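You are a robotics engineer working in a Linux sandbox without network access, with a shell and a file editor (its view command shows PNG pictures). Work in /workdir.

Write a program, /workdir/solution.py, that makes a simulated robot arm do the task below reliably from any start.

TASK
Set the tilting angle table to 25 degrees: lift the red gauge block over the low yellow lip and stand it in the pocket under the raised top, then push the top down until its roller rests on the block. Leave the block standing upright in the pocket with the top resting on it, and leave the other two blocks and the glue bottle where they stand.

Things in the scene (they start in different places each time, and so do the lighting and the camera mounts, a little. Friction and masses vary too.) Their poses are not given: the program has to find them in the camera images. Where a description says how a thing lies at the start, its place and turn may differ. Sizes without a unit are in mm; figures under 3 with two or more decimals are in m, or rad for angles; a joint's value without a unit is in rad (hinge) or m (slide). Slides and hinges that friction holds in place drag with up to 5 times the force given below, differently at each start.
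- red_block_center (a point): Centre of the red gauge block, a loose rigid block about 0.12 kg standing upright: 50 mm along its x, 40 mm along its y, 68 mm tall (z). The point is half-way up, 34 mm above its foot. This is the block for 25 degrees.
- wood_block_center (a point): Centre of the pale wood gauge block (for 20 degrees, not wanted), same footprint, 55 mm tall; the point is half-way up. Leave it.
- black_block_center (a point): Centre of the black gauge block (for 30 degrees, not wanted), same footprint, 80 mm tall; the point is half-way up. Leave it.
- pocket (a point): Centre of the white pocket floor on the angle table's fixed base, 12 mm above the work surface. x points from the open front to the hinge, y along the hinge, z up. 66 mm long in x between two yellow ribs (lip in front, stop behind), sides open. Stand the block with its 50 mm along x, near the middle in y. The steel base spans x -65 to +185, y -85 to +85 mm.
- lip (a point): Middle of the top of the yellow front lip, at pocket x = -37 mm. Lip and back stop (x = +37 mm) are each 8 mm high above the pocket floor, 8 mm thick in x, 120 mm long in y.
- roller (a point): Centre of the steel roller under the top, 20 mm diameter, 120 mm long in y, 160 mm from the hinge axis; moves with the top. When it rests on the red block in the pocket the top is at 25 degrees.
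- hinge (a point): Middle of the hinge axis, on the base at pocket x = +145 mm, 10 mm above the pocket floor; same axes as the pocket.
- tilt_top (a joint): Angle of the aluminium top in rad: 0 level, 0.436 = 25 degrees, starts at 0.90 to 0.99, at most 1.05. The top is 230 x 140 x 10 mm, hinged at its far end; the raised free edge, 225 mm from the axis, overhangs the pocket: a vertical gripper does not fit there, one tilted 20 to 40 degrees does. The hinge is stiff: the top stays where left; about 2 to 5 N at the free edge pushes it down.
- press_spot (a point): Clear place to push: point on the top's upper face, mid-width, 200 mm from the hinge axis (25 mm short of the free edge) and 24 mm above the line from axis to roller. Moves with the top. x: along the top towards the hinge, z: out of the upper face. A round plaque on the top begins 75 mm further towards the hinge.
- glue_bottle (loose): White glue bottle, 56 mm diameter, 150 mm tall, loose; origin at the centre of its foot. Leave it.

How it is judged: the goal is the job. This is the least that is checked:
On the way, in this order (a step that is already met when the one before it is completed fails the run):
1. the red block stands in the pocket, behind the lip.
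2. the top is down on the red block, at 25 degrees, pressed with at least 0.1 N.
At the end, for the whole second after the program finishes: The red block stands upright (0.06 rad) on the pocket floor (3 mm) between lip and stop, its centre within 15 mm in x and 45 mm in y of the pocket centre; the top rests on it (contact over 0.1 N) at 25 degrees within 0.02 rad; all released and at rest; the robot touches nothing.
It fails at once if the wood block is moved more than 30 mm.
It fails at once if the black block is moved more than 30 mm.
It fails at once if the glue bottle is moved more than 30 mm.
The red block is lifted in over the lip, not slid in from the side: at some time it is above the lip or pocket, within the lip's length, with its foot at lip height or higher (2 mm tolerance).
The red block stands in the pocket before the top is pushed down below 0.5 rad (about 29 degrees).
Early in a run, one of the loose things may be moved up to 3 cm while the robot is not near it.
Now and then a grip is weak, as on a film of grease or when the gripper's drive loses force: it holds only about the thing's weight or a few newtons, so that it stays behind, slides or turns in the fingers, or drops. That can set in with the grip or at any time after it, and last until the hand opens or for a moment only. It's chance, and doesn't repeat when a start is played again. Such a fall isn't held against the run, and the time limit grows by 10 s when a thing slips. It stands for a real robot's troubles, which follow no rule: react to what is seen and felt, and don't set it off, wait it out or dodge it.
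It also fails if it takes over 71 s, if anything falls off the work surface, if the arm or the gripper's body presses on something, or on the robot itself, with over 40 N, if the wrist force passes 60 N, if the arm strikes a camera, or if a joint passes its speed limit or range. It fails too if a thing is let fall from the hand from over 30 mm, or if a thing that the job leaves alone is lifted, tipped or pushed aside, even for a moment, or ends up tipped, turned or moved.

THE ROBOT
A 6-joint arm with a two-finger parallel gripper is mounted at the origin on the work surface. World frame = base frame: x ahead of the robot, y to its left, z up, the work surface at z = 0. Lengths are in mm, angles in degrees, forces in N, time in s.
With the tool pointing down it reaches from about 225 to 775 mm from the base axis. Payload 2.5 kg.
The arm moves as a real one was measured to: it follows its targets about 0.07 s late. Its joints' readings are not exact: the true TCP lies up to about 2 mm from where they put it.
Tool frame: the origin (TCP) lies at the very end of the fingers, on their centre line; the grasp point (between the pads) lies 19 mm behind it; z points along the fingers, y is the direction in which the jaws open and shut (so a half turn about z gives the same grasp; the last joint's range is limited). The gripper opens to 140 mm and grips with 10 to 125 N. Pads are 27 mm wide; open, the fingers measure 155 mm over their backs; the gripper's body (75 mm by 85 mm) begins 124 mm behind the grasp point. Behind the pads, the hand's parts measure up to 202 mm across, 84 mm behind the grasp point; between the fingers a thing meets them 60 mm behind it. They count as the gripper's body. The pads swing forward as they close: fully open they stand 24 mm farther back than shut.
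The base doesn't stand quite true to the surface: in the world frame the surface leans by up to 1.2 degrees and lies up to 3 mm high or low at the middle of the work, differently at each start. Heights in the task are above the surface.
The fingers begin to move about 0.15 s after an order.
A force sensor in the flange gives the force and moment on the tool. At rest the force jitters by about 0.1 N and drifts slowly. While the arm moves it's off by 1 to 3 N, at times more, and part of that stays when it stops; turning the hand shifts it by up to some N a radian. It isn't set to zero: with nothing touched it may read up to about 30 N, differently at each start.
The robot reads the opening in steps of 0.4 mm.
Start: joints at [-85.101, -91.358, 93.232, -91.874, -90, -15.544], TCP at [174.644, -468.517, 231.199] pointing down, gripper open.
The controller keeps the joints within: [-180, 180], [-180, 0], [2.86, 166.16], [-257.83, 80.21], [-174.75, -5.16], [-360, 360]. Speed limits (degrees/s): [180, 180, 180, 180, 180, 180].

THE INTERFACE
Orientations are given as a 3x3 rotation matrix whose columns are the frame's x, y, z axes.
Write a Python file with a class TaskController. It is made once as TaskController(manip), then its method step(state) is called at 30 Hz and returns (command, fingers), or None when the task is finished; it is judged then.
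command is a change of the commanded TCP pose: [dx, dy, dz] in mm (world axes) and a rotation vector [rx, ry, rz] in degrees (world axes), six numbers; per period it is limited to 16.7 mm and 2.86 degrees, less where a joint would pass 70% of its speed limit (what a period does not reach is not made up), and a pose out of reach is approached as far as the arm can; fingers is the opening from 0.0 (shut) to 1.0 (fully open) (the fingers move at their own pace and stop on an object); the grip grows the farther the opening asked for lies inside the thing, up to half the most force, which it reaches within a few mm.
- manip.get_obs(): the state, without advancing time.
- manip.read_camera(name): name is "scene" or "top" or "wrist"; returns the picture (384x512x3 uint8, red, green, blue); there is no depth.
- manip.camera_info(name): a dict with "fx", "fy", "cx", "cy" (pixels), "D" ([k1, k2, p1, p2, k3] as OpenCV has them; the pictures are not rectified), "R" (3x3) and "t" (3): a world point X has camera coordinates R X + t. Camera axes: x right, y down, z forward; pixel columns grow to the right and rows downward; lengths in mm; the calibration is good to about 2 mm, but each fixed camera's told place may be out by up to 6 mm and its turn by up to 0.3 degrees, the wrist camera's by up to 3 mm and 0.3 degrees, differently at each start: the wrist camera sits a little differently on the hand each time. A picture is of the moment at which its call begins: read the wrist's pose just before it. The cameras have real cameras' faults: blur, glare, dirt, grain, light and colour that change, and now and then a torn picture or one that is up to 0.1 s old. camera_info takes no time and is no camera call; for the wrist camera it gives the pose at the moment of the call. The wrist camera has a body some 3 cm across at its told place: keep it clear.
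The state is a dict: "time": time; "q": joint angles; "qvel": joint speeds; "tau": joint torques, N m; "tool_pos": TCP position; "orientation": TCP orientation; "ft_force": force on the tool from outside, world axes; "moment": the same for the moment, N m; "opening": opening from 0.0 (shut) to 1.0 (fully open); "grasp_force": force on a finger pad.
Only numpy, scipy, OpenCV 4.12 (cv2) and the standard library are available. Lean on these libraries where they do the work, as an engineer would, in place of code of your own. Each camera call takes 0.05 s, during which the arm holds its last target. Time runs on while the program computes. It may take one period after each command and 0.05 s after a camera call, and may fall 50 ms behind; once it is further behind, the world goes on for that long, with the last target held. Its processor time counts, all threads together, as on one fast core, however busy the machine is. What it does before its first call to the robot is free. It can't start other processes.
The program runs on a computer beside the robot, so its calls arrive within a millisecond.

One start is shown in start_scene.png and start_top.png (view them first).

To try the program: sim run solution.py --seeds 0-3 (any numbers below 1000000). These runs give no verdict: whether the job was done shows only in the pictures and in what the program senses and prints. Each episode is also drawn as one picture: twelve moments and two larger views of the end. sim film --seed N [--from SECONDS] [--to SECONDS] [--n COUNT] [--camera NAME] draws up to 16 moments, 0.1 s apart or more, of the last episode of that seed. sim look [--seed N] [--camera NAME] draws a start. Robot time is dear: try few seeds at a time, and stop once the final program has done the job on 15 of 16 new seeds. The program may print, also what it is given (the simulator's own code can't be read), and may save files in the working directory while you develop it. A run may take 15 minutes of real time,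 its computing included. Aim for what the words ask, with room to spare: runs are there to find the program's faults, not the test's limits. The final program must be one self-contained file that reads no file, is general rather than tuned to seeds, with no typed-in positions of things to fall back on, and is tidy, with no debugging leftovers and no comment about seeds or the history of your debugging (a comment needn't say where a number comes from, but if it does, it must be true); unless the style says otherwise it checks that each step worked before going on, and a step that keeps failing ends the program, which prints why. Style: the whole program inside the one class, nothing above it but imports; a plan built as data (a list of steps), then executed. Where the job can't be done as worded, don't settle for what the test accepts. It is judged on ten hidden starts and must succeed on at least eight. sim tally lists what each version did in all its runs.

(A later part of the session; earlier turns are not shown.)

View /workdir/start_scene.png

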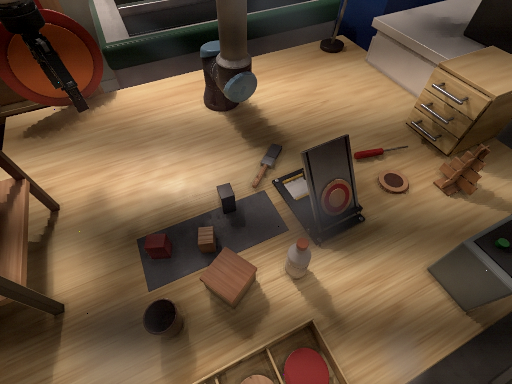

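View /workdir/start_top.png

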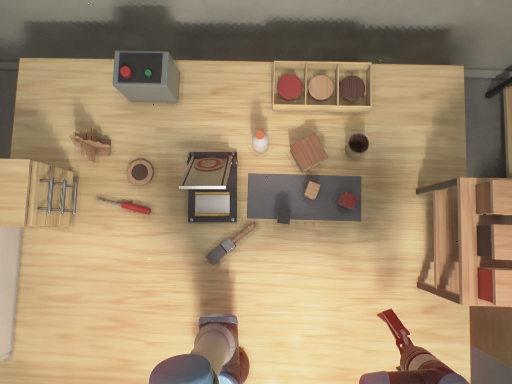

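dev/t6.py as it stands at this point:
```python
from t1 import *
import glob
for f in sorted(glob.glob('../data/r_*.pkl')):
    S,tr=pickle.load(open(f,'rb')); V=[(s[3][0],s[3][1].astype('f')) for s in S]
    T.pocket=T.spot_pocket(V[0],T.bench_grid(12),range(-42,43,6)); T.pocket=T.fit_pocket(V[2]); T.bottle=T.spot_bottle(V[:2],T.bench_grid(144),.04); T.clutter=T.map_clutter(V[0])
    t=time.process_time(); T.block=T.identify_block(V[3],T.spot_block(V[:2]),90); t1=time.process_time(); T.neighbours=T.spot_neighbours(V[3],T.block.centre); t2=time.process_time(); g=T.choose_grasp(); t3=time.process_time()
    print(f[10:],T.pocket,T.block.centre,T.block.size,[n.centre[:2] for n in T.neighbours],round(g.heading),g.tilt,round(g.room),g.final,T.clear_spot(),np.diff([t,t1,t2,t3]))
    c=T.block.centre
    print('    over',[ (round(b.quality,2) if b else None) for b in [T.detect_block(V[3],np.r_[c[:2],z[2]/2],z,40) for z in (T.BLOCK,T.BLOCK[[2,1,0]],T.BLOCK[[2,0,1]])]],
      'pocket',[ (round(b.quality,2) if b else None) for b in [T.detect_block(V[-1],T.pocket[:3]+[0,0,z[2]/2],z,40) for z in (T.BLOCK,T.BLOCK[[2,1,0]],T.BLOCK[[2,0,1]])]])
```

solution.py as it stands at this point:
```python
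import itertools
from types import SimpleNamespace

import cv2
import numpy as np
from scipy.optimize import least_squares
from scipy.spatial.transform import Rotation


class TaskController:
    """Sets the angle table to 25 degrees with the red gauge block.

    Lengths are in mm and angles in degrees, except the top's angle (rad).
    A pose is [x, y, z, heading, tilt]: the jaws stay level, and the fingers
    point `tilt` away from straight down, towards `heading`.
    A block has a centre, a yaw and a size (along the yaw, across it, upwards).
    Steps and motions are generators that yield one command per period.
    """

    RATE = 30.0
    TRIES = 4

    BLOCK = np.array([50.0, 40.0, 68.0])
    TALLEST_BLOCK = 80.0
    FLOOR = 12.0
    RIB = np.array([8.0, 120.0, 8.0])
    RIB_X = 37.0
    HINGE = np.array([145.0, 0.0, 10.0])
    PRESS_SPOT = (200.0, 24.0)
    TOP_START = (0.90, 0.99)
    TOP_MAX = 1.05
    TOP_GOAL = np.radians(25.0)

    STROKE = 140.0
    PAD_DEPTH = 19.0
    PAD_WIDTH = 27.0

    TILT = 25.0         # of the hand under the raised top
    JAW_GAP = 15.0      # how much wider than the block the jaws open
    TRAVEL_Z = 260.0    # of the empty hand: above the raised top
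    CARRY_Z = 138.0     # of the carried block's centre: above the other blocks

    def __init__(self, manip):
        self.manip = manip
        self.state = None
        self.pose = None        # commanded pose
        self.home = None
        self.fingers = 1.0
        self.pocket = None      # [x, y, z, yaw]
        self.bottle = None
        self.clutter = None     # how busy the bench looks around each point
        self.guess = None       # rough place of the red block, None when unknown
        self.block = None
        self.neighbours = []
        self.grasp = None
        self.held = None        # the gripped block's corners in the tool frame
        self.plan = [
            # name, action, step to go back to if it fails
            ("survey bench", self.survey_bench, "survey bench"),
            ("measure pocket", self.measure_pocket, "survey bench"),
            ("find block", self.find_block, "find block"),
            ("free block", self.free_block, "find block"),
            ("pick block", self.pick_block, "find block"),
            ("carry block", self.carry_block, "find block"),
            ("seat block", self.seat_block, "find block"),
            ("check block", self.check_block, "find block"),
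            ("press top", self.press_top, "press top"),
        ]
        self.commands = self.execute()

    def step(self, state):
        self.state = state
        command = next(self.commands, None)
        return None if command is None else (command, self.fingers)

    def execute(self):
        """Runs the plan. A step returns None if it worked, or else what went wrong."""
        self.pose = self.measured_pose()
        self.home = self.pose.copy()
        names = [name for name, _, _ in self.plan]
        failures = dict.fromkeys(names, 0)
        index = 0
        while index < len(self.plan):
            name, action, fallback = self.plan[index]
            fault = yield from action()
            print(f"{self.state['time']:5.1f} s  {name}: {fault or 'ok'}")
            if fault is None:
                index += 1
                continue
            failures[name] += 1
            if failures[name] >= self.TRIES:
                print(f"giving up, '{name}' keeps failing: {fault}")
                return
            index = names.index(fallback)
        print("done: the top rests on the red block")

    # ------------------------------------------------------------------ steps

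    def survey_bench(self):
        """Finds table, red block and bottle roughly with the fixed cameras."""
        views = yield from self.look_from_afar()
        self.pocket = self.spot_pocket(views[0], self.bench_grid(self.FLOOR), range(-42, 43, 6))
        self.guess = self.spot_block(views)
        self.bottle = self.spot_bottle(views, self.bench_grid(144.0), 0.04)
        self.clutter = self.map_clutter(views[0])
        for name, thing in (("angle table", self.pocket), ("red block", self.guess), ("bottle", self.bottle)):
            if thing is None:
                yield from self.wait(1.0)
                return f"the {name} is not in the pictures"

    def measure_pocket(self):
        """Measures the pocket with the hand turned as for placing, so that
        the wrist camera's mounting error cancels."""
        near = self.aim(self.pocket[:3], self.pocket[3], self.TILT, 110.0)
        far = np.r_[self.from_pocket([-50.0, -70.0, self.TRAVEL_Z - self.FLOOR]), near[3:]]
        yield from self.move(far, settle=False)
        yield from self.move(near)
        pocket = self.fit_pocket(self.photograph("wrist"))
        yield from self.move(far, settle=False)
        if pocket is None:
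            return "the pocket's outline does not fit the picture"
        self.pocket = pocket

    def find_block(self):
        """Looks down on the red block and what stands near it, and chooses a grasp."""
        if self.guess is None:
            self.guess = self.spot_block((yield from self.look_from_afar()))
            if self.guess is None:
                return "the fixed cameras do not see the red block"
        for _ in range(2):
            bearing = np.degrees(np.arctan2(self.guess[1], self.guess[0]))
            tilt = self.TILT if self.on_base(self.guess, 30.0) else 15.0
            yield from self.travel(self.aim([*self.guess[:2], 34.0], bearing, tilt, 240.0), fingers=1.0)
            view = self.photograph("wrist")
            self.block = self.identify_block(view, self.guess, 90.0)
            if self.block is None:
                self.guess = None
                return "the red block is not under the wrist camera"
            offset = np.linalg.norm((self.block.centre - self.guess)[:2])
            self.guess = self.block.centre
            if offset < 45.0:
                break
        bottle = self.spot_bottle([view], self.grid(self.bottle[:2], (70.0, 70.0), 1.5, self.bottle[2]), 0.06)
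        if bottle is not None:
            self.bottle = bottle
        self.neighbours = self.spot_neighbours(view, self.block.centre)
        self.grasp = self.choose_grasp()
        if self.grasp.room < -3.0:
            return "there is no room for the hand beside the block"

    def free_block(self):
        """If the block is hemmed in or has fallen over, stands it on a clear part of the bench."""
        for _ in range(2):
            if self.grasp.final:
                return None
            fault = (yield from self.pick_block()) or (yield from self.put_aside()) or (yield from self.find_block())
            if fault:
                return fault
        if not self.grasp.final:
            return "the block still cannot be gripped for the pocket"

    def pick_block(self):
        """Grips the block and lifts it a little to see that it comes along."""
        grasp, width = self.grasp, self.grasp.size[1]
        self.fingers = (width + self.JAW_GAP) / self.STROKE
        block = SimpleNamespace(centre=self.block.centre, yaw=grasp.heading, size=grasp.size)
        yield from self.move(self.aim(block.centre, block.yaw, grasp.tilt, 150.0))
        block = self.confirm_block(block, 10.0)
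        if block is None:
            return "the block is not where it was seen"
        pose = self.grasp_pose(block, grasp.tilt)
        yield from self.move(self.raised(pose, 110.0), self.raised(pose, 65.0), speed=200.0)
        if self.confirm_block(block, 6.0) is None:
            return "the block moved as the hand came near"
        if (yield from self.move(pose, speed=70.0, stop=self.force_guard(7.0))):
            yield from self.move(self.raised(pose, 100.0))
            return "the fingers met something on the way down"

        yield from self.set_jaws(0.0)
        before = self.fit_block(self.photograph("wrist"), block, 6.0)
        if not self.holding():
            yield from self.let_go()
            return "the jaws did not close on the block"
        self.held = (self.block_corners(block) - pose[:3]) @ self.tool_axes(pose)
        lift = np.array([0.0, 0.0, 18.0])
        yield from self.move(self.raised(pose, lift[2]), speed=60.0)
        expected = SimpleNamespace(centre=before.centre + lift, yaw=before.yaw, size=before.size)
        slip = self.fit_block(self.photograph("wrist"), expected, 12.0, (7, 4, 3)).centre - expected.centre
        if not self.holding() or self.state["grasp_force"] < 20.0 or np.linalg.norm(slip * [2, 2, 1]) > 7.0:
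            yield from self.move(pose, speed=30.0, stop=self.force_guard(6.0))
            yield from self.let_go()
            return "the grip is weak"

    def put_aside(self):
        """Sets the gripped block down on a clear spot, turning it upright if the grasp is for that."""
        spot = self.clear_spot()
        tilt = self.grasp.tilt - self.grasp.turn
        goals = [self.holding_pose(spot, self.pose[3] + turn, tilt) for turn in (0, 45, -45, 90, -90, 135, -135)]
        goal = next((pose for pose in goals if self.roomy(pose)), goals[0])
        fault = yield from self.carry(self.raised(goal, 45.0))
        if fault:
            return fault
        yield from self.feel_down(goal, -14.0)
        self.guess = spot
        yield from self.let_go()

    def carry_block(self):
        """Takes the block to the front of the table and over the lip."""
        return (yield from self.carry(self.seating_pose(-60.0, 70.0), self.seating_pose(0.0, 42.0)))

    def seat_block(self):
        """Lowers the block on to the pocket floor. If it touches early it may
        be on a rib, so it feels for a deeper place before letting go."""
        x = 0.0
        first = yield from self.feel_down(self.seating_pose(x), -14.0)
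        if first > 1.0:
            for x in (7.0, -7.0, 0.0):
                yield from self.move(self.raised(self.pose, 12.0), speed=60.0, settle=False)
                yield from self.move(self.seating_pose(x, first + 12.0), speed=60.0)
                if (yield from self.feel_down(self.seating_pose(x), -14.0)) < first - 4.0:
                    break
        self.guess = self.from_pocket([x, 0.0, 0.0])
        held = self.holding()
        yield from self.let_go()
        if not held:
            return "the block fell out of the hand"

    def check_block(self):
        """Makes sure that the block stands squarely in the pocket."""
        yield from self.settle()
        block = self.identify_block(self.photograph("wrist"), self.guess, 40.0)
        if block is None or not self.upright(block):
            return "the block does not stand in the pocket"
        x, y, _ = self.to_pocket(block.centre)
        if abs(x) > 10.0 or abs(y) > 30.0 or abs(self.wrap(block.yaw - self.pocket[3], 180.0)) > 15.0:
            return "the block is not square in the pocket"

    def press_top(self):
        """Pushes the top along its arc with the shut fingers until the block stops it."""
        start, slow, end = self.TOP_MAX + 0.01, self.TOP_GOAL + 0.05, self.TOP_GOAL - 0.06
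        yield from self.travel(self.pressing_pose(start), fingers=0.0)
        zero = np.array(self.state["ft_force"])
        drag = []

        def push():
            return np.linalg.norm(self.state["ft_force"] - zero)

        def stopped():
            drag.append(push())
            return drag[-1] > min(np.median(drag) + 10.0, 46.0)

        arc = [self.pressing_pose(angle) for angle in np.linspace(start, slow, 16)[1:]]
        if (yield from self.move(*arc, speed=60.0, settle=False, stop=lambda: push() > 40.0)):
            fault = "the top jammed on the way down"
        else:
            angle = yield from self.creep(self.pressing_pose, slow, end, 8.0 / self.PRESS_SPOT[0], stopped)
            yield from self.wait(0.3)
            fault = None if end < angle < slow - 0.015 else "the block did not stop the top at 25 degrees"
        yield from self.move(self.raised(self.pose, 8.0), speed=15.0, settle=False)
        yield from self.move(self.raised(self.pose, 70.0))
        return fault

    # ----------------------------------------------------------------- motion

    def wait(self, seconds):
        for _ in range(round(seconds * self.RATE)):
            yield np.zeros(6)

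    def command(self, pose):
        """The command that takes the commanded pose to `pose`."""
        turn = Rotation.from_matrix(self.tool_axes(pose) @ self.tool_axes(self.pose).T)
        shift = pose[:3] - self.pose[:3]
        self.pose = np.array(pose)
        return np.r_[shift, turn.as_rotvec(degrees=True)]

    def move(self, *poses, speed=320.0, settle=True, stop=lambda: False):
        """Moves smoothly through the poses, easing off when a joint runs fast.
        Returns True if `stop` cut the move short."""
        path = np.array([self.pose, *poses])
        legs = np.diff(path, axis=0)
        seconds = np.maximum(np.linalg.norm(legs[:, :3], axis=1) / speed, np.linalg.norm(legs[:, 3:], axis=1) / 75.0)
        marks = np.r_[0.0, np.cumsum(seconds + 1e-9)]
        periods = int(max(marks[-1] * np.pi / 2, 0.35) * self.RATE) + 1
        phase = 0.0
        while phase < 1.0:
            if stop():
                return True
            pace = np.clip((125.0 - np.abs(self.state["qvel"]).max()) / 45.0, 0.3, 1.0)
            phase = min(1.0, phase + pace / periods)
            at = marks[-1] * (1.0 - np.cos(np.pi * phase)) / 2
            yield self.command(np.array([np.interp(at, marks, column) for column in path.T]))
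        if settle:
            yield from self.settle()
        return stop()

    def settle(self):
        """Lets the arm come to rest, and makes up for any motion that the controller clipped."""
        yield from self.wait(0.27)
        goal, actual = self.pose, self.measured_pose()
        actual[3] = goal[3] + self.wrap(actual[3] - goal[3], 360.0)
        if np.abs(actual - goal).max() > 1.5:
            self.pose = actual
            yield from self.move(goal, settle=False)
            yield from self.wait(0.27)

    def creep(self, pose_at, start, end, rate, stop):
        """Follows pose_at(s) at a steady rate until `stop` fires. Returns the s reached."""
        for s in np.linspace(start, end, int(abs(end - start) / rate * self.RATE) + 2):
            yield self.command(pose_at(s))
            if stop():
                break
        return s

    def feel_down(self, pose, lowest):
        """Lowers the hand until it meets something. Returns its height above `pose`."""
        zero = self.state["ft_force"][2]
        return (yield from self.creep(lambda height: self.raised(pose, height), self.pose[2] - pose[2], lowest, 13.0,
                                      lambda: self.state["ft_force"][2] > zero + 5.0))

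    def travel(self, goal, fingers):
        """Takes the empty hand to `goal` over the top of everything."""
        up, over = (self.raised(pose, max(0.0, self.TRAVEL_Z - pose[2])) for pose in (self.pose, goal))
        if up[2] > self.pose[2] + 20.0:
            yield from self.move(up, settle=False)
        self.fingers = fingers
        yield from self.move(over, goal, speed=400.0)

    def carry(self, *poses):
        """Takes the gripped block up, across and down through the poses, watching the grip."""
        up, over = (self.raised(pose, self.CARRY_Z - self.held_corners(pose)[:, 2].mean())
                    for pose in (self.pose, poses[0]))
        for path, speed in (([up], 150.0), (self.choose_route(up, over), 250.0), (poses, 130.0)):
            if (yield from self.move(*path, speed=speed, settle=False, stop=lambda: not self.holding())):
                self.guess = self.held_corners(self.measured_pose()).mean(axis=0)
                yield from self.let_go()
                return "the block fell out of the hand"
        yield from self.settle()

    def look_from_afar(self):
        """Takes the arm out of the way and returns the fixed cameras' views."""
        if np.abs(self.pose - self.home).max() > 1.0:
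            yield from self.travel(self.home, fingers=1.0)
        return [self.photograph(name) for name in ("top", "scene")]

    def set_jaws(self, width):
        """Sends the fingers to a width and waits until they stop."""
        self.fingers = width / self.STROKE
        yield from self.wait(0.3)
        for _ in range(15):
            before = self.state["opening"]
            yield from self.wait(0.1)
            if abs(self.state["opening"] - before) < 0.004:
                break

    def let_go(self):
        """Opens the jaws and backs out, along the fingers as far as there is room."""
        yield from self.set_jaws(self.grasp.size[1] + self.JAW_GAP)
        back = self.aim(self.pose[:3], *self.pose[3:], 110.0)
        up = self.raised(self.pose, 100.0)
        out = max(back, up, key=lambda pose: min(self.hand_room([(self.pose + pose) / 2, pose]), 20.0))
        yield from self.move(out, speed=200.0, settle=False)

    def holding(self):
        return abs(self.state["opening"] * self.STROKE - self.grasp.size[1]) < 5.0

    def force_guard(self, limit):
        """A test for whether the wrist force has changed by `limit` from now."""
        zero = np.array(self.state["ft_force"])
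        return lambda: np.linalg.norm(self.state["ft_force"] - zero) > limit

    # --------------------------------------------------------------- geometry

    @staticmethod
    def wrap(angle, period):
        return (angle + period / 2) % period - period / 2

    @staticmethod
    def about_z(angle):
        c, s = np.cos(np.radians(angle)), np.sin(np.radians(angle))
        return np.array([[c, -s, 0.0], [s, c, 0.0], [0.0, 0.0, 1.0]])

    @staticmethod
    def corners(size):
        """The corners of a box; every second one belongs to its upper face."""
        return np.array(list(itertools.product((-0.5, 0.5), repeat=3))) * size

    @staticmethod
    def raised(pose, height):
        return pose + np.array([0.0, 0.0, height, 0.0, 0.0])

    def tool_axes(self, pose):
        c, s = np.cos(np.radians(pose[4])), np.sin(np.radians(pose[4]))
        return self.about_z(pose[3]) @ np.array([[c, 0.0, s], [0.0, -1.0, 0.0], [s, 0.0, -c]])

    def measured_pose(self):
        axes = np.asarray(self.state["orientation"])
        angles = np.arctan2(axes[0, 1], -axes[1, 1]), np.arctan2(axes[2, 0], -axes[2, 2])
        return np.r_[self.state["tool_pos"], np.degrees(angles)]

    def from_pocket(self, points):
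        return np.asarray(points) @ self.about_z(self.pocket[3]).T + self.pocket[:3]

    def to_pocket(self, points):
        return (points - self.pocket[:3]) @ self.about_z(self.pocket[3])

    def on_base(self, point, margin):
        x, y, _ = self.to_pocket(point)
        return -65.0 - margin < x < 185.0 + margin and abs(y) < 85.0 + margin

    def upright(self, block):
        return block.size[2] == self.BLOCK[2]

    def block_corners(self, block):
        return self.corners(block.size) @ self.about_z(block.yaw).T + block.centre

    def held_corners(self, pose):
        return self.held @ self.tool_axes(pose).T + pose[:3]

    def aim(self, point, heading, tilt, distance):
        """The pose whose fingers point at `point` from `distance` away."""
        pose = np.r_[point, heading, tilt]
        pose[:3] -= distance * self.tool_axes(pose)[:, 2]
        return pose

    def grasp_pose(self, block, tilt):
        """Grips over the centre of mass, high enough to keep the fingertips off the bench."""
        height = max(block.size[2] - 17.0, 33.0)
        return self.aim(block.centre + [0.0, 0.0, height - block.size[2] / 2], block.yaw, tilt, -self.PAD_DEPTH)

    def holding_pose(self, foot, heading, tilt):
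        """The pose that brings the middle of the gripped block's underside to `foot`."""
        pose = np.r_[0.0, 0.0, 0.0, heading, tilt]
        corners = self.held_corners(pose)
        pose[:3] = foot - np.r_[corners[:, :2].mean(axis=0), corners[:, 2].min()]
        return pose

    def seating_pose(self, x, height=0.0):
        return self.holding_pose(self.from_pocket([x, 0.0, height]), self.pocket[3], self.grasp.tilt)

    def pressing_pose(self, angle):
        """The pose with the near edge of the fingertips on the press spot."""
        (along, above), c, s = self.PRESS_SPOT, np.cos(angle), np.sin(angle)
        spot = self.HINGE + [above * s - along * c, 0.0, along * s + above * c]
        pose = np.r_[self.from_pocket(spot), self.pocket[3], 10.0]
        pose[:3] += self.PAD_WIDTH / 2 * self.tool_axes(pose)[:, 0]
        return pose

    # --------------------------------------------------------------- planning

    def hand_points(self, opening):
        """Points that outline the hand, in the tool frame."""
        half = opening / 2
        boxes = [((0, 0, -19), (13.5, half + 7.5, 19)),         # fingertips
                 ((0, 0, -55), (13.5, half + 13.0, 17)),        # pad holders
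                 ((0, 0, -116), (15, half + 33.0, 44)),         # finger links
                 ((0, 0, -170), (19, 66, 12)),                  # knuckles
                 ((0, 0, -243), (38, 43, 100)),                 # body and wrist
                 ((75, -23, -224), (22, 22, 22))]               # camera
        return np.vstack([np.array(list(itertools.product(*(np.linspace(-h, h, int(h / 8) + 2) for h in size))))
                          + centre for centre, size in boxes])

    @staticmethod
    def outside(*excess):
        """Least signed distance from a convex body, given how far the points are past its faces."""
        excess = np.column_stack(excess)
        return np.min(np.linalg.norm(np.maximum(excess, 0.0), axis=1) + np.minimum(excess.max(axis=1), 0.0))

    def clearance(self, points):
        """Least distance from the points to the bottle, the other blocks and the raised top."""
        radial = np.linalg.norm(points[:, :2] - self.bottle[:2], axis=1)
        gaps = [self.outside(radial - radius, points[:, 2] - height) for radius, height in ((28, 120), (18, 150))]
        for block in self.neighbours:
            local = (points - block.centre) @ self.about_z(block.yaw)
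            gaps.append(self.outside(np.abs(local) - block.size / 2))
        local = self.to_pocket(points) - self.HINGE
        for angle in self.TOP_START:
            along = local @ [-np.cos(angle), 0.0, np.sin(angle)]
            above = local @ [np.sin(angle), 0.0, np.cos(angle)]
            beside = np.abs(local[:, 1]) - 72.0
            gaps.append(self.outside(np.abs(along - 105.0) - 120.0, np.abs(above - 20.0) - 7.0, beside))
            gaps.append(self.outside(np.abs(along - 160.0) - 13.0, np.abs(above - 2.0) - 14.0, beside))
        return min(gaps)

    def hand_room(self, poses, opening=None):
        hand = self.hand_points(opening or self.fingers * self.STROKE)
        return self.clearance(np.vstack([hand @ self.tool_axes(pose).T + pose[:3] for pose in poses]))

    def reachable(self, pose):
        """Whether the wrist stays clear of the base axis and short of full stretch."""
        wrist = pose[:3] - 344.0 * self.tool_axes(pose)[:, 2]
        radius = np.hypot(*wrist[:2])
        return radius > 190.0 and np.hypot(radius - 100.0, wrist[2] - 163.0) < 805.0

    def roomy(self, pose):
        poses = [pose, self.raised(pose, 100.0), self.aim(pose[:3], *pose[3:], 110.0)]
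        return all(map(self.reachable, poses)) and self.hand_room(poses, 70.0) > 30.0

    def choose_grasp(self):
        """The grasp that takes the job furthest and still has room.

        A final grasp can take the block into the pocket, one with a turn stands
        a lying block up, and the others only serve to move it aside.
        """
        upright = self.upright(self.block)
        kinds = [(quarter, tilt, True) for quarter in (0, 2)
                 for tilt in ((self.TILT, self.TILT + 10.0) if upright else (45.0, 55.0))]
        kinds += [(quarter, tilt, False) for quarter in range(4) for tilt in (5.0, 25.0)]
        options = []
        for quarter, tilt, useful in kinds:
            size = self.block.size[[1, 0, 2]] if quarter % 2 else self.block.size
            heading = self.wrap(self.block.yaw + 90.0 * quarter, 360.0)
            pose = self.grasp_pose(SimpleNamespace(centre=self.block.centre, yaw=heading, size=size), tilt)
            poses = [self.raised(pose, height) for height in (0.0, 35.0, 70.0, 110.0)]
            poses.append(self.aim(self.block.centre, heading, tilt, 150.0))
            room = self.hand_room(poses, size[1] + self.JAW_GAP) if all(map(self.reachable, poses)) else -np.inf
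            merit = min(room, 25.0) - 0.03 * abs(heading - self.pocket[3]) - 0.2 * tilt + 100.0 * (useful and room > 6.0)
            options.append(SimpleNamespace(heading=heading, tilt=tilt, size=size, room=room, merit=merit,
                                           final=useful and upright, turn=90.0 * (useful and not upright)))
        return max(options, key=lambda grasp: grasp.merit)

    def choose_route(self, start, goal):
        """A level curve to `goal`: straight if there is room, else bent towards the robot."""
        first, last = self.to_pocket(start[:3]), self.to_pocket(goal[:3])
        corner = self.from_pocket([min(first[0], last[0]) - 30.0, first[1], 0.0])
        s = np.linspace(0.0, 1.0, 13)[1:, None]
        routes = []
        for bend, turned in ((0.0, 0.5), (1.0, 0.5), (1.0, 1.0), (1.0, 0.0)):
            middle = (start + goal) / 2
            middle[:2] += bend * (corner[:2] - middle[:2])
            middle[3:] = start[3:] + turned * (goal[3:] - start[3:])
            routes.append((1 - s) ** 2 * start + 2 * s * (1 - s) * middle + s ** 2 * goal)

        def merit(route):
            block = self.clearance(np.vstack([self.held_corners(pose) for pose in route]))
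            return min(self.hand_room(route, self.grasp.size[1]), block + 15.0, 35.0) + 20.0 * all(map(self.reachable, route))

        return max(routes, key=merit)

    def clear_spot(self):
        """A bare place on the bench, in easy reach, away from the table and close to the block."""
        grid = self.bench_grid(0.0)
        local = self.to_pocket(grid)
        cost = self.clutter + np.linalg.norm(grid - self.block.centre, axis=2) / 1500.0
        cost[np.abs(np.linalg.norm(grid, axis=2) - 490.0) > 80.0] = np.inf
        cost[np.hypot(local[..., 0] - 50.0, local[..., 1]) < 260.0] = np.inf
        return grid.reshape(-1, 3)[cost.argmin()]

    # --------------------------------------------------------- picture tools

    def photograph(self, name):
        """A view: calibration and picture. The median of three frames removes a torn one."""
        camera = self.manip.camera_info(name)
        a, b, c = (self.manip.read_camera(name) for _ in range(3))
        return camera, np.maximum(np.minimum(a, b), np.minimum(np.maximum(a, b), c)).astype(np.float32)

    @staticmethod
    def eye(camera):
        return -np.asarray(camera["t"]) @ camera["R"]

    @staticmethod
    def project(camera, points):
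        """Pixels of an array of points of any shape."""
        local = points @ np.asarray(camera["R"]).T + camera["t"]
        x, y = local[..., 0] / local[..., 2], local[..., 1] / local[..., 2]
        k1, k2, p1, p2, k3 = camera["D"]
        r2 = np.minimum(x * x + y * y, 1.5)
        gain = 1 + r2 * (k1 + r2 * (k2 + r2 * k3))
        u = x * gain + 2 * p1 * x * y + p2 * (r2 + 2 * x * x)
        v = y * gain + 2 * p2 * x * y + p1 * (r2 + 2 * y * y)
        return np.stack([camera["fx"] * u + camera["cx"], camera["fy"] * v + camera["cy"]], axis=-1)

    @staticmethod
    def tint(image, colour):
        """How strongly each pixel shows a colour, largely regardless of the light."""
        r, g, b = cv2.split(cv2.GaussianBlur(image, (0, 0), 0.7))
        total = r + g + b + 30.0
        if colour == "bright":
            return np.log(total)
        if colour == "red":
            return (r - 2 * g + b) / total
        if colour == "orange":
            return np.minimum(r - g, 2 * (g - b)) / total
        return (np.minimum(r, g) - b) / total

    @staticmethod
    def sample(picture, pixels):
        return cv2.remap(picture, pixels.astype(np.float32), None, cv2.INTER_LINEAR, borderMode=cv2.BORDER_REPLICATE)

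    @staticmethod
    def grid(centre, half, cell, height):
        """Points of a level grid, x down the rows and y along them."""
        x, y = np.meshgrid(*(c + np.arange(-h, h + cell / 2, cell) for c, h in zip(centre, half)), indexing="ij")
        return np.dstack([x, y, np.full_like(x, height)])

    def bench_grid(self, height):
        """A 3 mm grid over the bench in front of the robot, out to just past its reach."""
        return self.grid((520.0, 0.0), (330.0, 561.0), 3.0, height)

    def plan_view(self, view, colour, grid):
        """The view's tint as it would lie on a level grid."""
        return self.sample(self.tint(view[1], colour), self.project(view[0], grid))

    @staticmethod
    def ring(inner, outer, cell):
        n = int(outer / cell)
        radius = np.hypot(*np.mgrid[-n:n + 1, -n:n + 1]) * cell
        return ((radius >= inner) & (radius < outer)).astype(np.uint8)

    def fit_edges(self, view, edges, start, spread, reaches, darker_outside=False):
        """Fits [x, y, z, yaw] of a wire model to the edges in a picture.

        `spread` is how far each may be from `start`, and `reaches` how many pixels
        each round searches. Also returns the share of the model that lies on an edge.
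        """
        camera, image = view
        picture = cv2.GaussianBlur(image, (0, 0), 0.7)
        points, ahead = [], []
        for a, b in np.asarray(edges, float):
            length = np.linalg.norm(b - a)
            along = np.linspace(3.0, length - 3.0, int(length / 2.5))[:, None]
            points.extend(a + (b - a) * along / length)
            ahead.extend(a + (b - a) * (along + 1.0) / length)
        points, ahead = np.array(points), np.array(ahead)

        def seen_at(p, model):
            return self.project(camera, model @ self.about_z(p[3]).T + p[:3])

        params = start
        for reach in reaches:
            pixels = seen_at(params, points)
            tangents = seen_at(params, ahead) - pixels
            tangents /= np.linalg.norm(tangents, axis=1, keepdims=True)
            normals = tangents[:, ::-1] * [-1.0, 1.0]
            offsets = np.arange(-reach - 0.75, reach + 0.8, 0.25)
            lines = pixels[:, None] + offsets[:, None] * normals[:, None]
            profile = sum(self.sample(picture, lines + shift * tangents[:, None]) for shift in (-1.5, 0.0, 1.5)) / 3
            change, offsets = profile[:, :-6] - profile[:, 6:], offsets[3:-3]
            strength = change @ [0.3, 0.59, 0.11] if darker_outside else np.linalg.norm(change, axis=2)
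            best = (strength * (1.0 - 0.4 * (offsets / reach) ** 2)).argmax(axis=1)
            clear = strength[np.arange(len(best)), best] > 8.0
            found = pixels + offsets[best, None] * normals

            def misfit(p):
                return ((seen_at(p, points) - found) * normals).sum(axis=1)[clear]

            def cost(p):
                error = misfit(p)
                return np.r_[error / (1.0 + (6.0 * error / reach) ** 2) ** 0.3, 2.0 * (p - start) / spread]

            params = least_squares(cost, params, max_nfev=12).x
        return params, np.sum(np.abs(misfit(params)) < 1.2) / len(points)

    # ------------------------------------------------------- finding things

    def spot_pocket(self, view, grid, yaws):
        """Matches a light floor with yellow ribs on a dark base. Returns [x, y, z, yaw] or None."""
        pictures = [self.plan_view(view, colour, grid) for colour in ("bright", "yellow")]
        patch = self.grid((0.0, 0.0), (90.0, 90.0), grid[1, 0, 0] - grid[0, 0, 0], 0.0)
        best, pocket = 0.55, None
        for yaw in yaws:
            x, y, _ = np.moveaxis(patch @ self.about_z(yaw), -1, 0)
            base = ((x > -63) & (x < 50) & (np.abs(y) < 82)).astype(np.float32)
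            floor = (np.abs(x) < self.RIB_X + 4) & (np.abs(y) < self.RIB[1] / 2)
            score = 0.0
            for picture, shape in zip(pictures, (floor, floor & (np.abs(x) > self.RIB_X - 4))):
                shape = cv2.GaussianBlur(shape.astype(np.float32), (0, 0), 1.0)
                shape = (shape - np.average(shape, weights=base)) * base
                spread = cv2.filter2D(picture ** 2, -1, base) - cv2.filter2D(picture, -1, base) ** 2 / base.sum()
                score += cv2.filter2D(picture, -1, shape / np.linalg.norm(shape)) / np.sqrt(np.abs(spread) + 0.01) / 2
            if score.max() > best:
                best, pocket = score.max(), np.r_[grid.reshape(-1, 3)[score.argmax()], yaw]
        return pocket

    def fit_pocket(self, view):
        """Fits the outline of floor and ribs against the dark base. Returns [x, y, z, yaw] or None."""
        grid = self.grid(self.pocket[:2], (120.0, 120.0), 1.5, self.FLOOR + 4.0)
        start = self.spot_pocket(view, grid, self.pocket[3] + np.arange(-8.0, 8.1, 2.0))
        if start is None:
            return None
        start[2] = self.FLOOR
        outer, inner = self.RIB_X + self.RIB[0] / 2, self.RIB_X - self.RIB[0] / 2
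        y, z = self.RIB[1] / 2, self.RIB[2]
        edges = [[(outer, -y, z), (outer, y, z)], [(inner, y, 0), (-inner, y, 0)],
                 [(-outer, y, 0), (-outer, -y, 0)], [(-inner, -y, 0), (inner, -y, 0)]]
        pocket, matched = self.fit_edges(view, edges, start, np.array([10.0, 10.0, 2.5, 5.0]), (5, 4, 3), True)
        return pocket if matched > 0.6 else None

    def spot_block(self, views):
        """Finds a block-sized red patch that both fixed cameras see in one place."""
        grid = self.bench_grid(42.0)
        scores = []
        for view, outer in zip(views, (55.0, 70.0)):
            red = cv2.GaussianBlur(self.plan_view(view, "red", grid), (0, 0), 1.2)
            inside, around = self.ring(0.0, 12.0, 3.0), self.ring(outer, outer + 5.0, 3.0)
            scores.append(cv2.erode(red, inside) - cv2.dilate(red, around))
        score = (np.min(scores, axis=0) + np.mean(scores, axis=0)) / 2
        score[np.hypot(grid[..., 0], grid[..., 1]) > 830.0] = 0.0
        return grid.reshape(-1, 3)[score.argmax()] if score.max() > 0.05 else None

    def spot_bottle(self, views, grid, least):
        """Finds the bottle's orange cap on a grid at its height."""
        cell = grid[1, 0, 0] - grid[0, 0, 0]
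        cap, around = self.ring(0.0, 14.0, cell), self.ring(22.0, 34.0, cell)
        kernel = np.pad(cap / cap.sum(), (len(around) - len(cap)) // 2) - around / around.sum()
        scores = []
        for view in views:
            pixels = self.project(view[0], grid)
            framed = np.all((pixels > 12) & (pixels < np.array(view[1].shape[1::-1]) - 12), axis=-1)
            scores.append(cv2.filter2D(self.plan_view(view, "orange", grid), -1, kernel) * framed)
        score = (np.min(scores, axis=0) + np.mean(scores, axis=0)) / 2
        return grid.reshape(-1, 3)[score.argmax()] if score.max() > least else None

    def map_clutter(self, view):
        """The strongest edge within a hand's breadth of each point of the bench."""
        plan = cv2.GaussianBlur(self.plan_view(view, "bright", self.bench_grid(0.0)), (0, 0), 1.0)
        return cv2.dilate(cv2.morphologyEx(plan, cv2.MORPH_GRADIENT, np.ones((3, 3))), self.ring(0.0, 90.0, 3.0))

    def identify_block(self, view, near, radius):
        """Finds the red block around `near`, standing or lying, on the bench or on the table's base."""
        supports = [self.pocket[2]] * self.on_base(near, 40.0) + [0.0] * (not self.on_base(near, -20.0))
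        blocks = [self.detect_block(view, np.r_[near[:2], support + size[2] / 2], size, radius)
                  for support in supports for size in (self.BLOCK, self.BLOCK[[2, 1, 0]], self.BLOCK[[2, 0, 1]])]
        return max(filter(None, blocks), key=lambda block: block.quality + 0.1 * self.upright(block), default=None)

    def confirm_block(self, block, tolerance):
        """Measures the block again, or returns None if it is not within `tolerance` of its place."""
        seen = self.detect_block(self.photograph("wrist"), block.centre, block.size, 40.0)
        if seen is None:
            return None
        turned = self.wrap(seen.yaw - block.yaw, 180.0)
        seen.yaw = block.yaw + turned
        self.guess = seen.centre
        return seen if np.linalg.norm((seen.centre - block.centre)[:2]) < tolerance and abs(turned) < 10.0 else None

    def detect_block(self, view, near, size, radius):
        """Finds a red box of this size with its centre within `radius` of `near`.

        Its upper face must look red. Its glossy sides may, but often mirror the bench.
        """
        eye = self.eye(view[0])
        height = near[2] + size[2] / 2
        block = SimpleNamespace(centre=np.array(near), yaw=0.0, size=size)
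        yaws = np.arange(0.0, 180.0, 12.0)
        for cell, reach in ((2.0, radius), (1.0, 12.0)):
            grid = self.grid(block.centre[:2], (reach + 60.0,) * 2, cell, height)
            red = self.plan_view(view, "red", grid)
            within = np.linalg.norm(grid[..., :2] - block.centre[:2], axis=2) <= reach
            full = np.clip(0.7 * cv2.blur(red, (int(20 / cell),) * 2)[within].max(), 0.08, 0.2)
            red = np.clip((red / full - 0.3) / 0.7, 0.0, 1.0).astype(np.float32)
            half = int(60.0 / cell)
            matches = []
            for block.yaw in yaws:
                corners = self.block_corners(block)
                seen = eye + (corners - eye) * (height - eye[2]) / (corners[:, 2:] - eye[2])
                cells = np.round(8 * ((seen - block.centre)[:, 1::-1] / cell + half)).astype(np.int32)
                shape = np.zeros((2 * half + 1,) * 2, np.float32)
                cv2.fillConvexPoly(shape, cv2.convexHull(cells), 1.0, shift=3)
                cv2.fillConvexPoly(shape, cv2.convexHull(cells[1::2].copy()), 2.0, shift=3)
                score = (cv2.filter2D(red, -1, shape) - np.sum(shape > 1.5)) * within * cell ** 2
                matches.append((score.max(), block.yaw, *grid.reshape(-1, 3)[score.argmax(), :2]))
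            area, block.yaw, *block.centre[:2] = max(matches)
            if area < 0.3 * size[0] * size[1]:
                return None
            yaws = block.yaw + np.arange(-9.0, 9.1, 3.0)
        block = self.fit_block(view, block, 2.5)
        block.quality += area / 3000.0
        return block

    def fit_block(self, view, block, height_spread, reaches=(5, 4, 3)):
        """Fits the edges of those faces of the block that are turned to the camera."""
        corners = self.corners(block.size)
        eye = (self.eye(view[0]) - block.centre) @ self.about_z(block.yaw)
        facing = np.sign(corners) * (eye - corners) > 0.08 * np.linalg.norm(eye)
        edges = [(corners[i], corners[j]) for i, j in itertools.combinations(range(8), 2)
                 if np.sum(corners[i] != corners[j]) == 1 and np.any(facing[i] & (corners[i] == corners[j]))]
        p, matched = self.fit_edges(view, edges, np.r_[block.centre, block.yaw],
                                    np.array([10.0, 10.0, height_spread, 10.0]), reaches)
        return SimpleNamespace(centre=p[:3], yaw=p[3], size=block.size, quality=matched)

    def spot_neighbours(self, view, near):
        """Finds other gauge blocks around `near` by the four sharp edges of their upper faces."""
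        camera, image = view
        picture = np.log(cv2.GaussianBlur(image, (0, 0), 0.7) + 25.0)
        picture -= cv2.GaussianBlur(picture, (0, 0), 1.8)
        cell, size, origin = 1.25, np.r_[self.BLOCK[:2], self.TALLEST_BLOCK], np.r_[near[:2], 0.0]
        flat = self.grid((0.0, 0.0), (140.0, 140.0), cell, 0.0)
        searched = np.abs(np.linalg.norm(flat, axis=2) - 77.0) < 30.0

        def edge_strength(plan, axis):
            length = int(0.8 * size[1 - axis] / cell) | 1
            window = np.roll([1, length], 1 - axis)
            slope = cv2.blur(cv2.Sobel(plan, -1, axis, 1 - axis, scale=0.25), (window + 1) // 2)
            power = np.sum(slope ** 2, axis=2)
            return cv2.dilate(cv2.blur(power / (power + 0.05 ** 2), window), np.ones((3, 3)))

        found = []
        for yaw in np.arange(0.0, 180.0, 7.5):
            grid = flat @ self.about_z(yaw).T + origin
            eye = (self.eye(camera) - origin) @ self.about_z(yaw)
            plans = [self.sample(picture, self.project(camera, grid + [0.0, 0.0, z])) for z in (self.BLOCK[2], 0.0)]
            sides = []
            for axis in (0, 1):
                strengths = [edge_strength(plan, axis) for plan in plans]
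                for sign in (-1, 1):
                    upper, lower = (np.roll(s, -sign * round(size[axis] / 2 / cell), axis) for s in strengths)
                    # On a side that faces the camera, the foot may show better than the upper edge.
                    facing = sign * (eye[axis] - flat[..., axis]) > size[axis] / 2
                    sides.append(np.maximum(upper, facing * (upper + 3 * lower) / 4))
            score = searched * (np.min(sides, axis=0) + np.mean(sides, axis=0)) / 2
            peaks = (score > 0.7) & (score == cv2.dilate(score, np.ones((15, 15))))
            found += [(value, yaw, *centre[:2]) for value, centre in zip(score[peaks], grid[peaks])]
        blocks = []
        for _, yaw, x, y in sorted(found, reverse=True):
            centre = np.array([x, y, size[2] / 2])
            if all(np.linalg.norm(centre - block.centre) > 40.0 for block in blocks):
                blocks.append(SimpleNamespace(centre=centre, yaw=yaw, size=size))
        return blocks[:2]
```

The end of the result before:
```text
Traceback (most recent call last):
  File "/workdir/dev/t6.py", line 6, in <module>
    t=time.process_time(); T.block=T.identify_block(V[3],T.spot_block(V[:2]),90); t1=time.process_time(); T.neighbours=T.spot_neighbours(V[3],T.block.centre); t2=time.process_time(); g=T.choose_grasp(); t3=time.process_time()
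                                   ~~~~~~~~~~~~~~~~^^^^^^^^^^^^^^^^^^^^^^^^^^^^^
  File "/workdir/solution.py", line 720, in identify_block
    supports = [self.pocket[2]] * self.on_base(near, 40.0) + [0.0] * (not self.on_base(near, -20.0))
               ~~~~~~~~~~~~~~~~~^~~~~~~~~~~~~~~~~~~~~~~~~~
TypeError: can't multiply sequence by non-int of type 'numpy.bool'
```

```bash
cd /workdir; python3 - <<'E'
s=open('solution.py').read()
s=s.replace("""        supports = [self.pocket[2]] * self.on_base(near, 40.0) + [0.0] * (not self.on_base(near, -20.0))
""","""        supports = [] if self.on_base(near, -20.0) else [0.0]
        if self.on_base(near, 40.0):
            supports.append(self.pocket[2])
""")
open('solution.py','w').write(s)
E
cd dev; python3 t6.py; wc ../solution.py
```

```text
108916.pkl [613.72  44.23  12.32  -5.94] [ 580.84 -197.81   32.52] [50. 40. 68.] [array([ 547.09, -294.06])] 52 25.0 32 True [ 400. -216.    0.] [0.21 0.3  0.04]
    over [np.float64(1.54), np.float64(1.32), np.float64(1.06)] pocket [np.float64(1.54), np.float64(1.29), np.float64(1.04)]
109665.pkl [566.44 152.56  13.05   6.6 ] [ 637.6  -325.28   33.61] [50. 40. 68.] [array([ 570.19, -247.58])] -72 25.0 40 True [ 406. -324.    0.] [0.19 0.28 0.03]
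    over [np.float64(1.67), np.float64(1.4), np.float64(1.11)] pocket [np.float64(1.52), np.float64(1.2), np.float64(0.79)]
111724.pkl [564.35 115.65  14.67  -1.14] [471.47 -65.13  33.53] [50. 40. 68.] [array([427.35,  -7.63])] 83 25.0 6 True [ 385. -153.    0.] [0.17 0.23 0.04]
    over [np.float64(1.55), np.float64(1.32), np.float64(0.98)] pocket [np.float64(1.64), np.float64(1.31), np.float64(1.21)]
115029.pkl [538.08 155.48  16.79  -2.52] [583.1  -64.27  33.98] [50. 40. 68.] [] 38 25.0 104 True [ 337. -234.    0.] [0.18 0.25 0.03]
    over [np.float64(1.5), np.float64(1.19), np.float64(1.07)] pocket [np.float64(1.57), np.float64(1.18), np.float64(0.98)]
118696.pkl [521.27 174.09  19.64  -7.78] [ 567.44 -239.95   34.14] [50. 40. 68.] [array([ 600.89, -144.09])] 120 25.0 42 True [ 391. -177.    0.] [0.17 0.23 0.03]
    over [np.float64(1.59), np.float64(1.25), np.float64(0.86)] pocket [np.float64(1.1), np.float64(1.01), None]
133002.pkl [552.82 168.13  16.94   1.56] [ 701.68 -159.29   33.49] [50. 40. 68.] [] 81 35.0 11 True [ 550. -147.    0.] [0.15 0.24 0.03]
    over [np.float64(1.26), np.float64(1.16), None] pocket [np.float64(0.77), None, None]
133156.pkl [567.53 210.84  15.41  -6.25] [584.95 -32.97  33.16] [50. 40. 68.] [] 37 25.0 116 True [ 403. -249.    0.] [0.17 0.23 0.03]
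    over [np.float64(1.6), np.float64(1.29), np.float64(0.93)] pocket [np.float64(1.6), np.float64(1.12), np.float64(1.05)]
141327.pkl [552.79  25.4   14.44  -4.33] [ 514.12 -386.61   33.45] [50. 40. 68.] [] -33 25.0 252 True [ 382. -423.    0.] [0.18 0.23 0.03]
    over [np.float64(1.7), np.float64(1.16), np.float64(1.11)] pocket [np.float64(1.34), np.float64(1.13), np.float64(1.12)]
146831.pkl [587.74 126.57  13.78  11.85] [ 479.94 -141.1    33.5 ] [50. 40. 68.] [array([ 556.91, -143.61])] 64 25.0 9 True [ 352. -213.    0.] [0.18 0.23 0.04]
    over [np.float64(1.5), np.float64(1.24), np.float64(1.24)] pocket [np.float64(1.43), np.float64(0.95), np.float64(1.06)]
95673.pkl [605.72 123.26  11.88  16.28] [ 660.61 -310.92   32.98] [50. 40. 68.] [] 61 25.0 153 True [ 403. -354.    0.] [0.18 0.23 0.03]
    over [np.float64(1.65), np.float64(1.2), np.float64(1.1)] pocket [np.float64(1.53), np.float64(0.93), np.float64(1.0)]
99186.pkl [597.37  20.43  12.38  11.84] [ 560.63 -211.56   33.48] [50. 40. 68.] [array([ 604.67, -139.79])] 75 25.0 33 True [ 412. -213.    0.] [0.17 0.25 0.04]
    over [np.float64(1.72), np.float64(1.36), np.float64(0.95)] pocket [np.float64(1.55), np.float64(1.28), np.float64(0.93)]
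  819  4826 41774 ../solution.py
```

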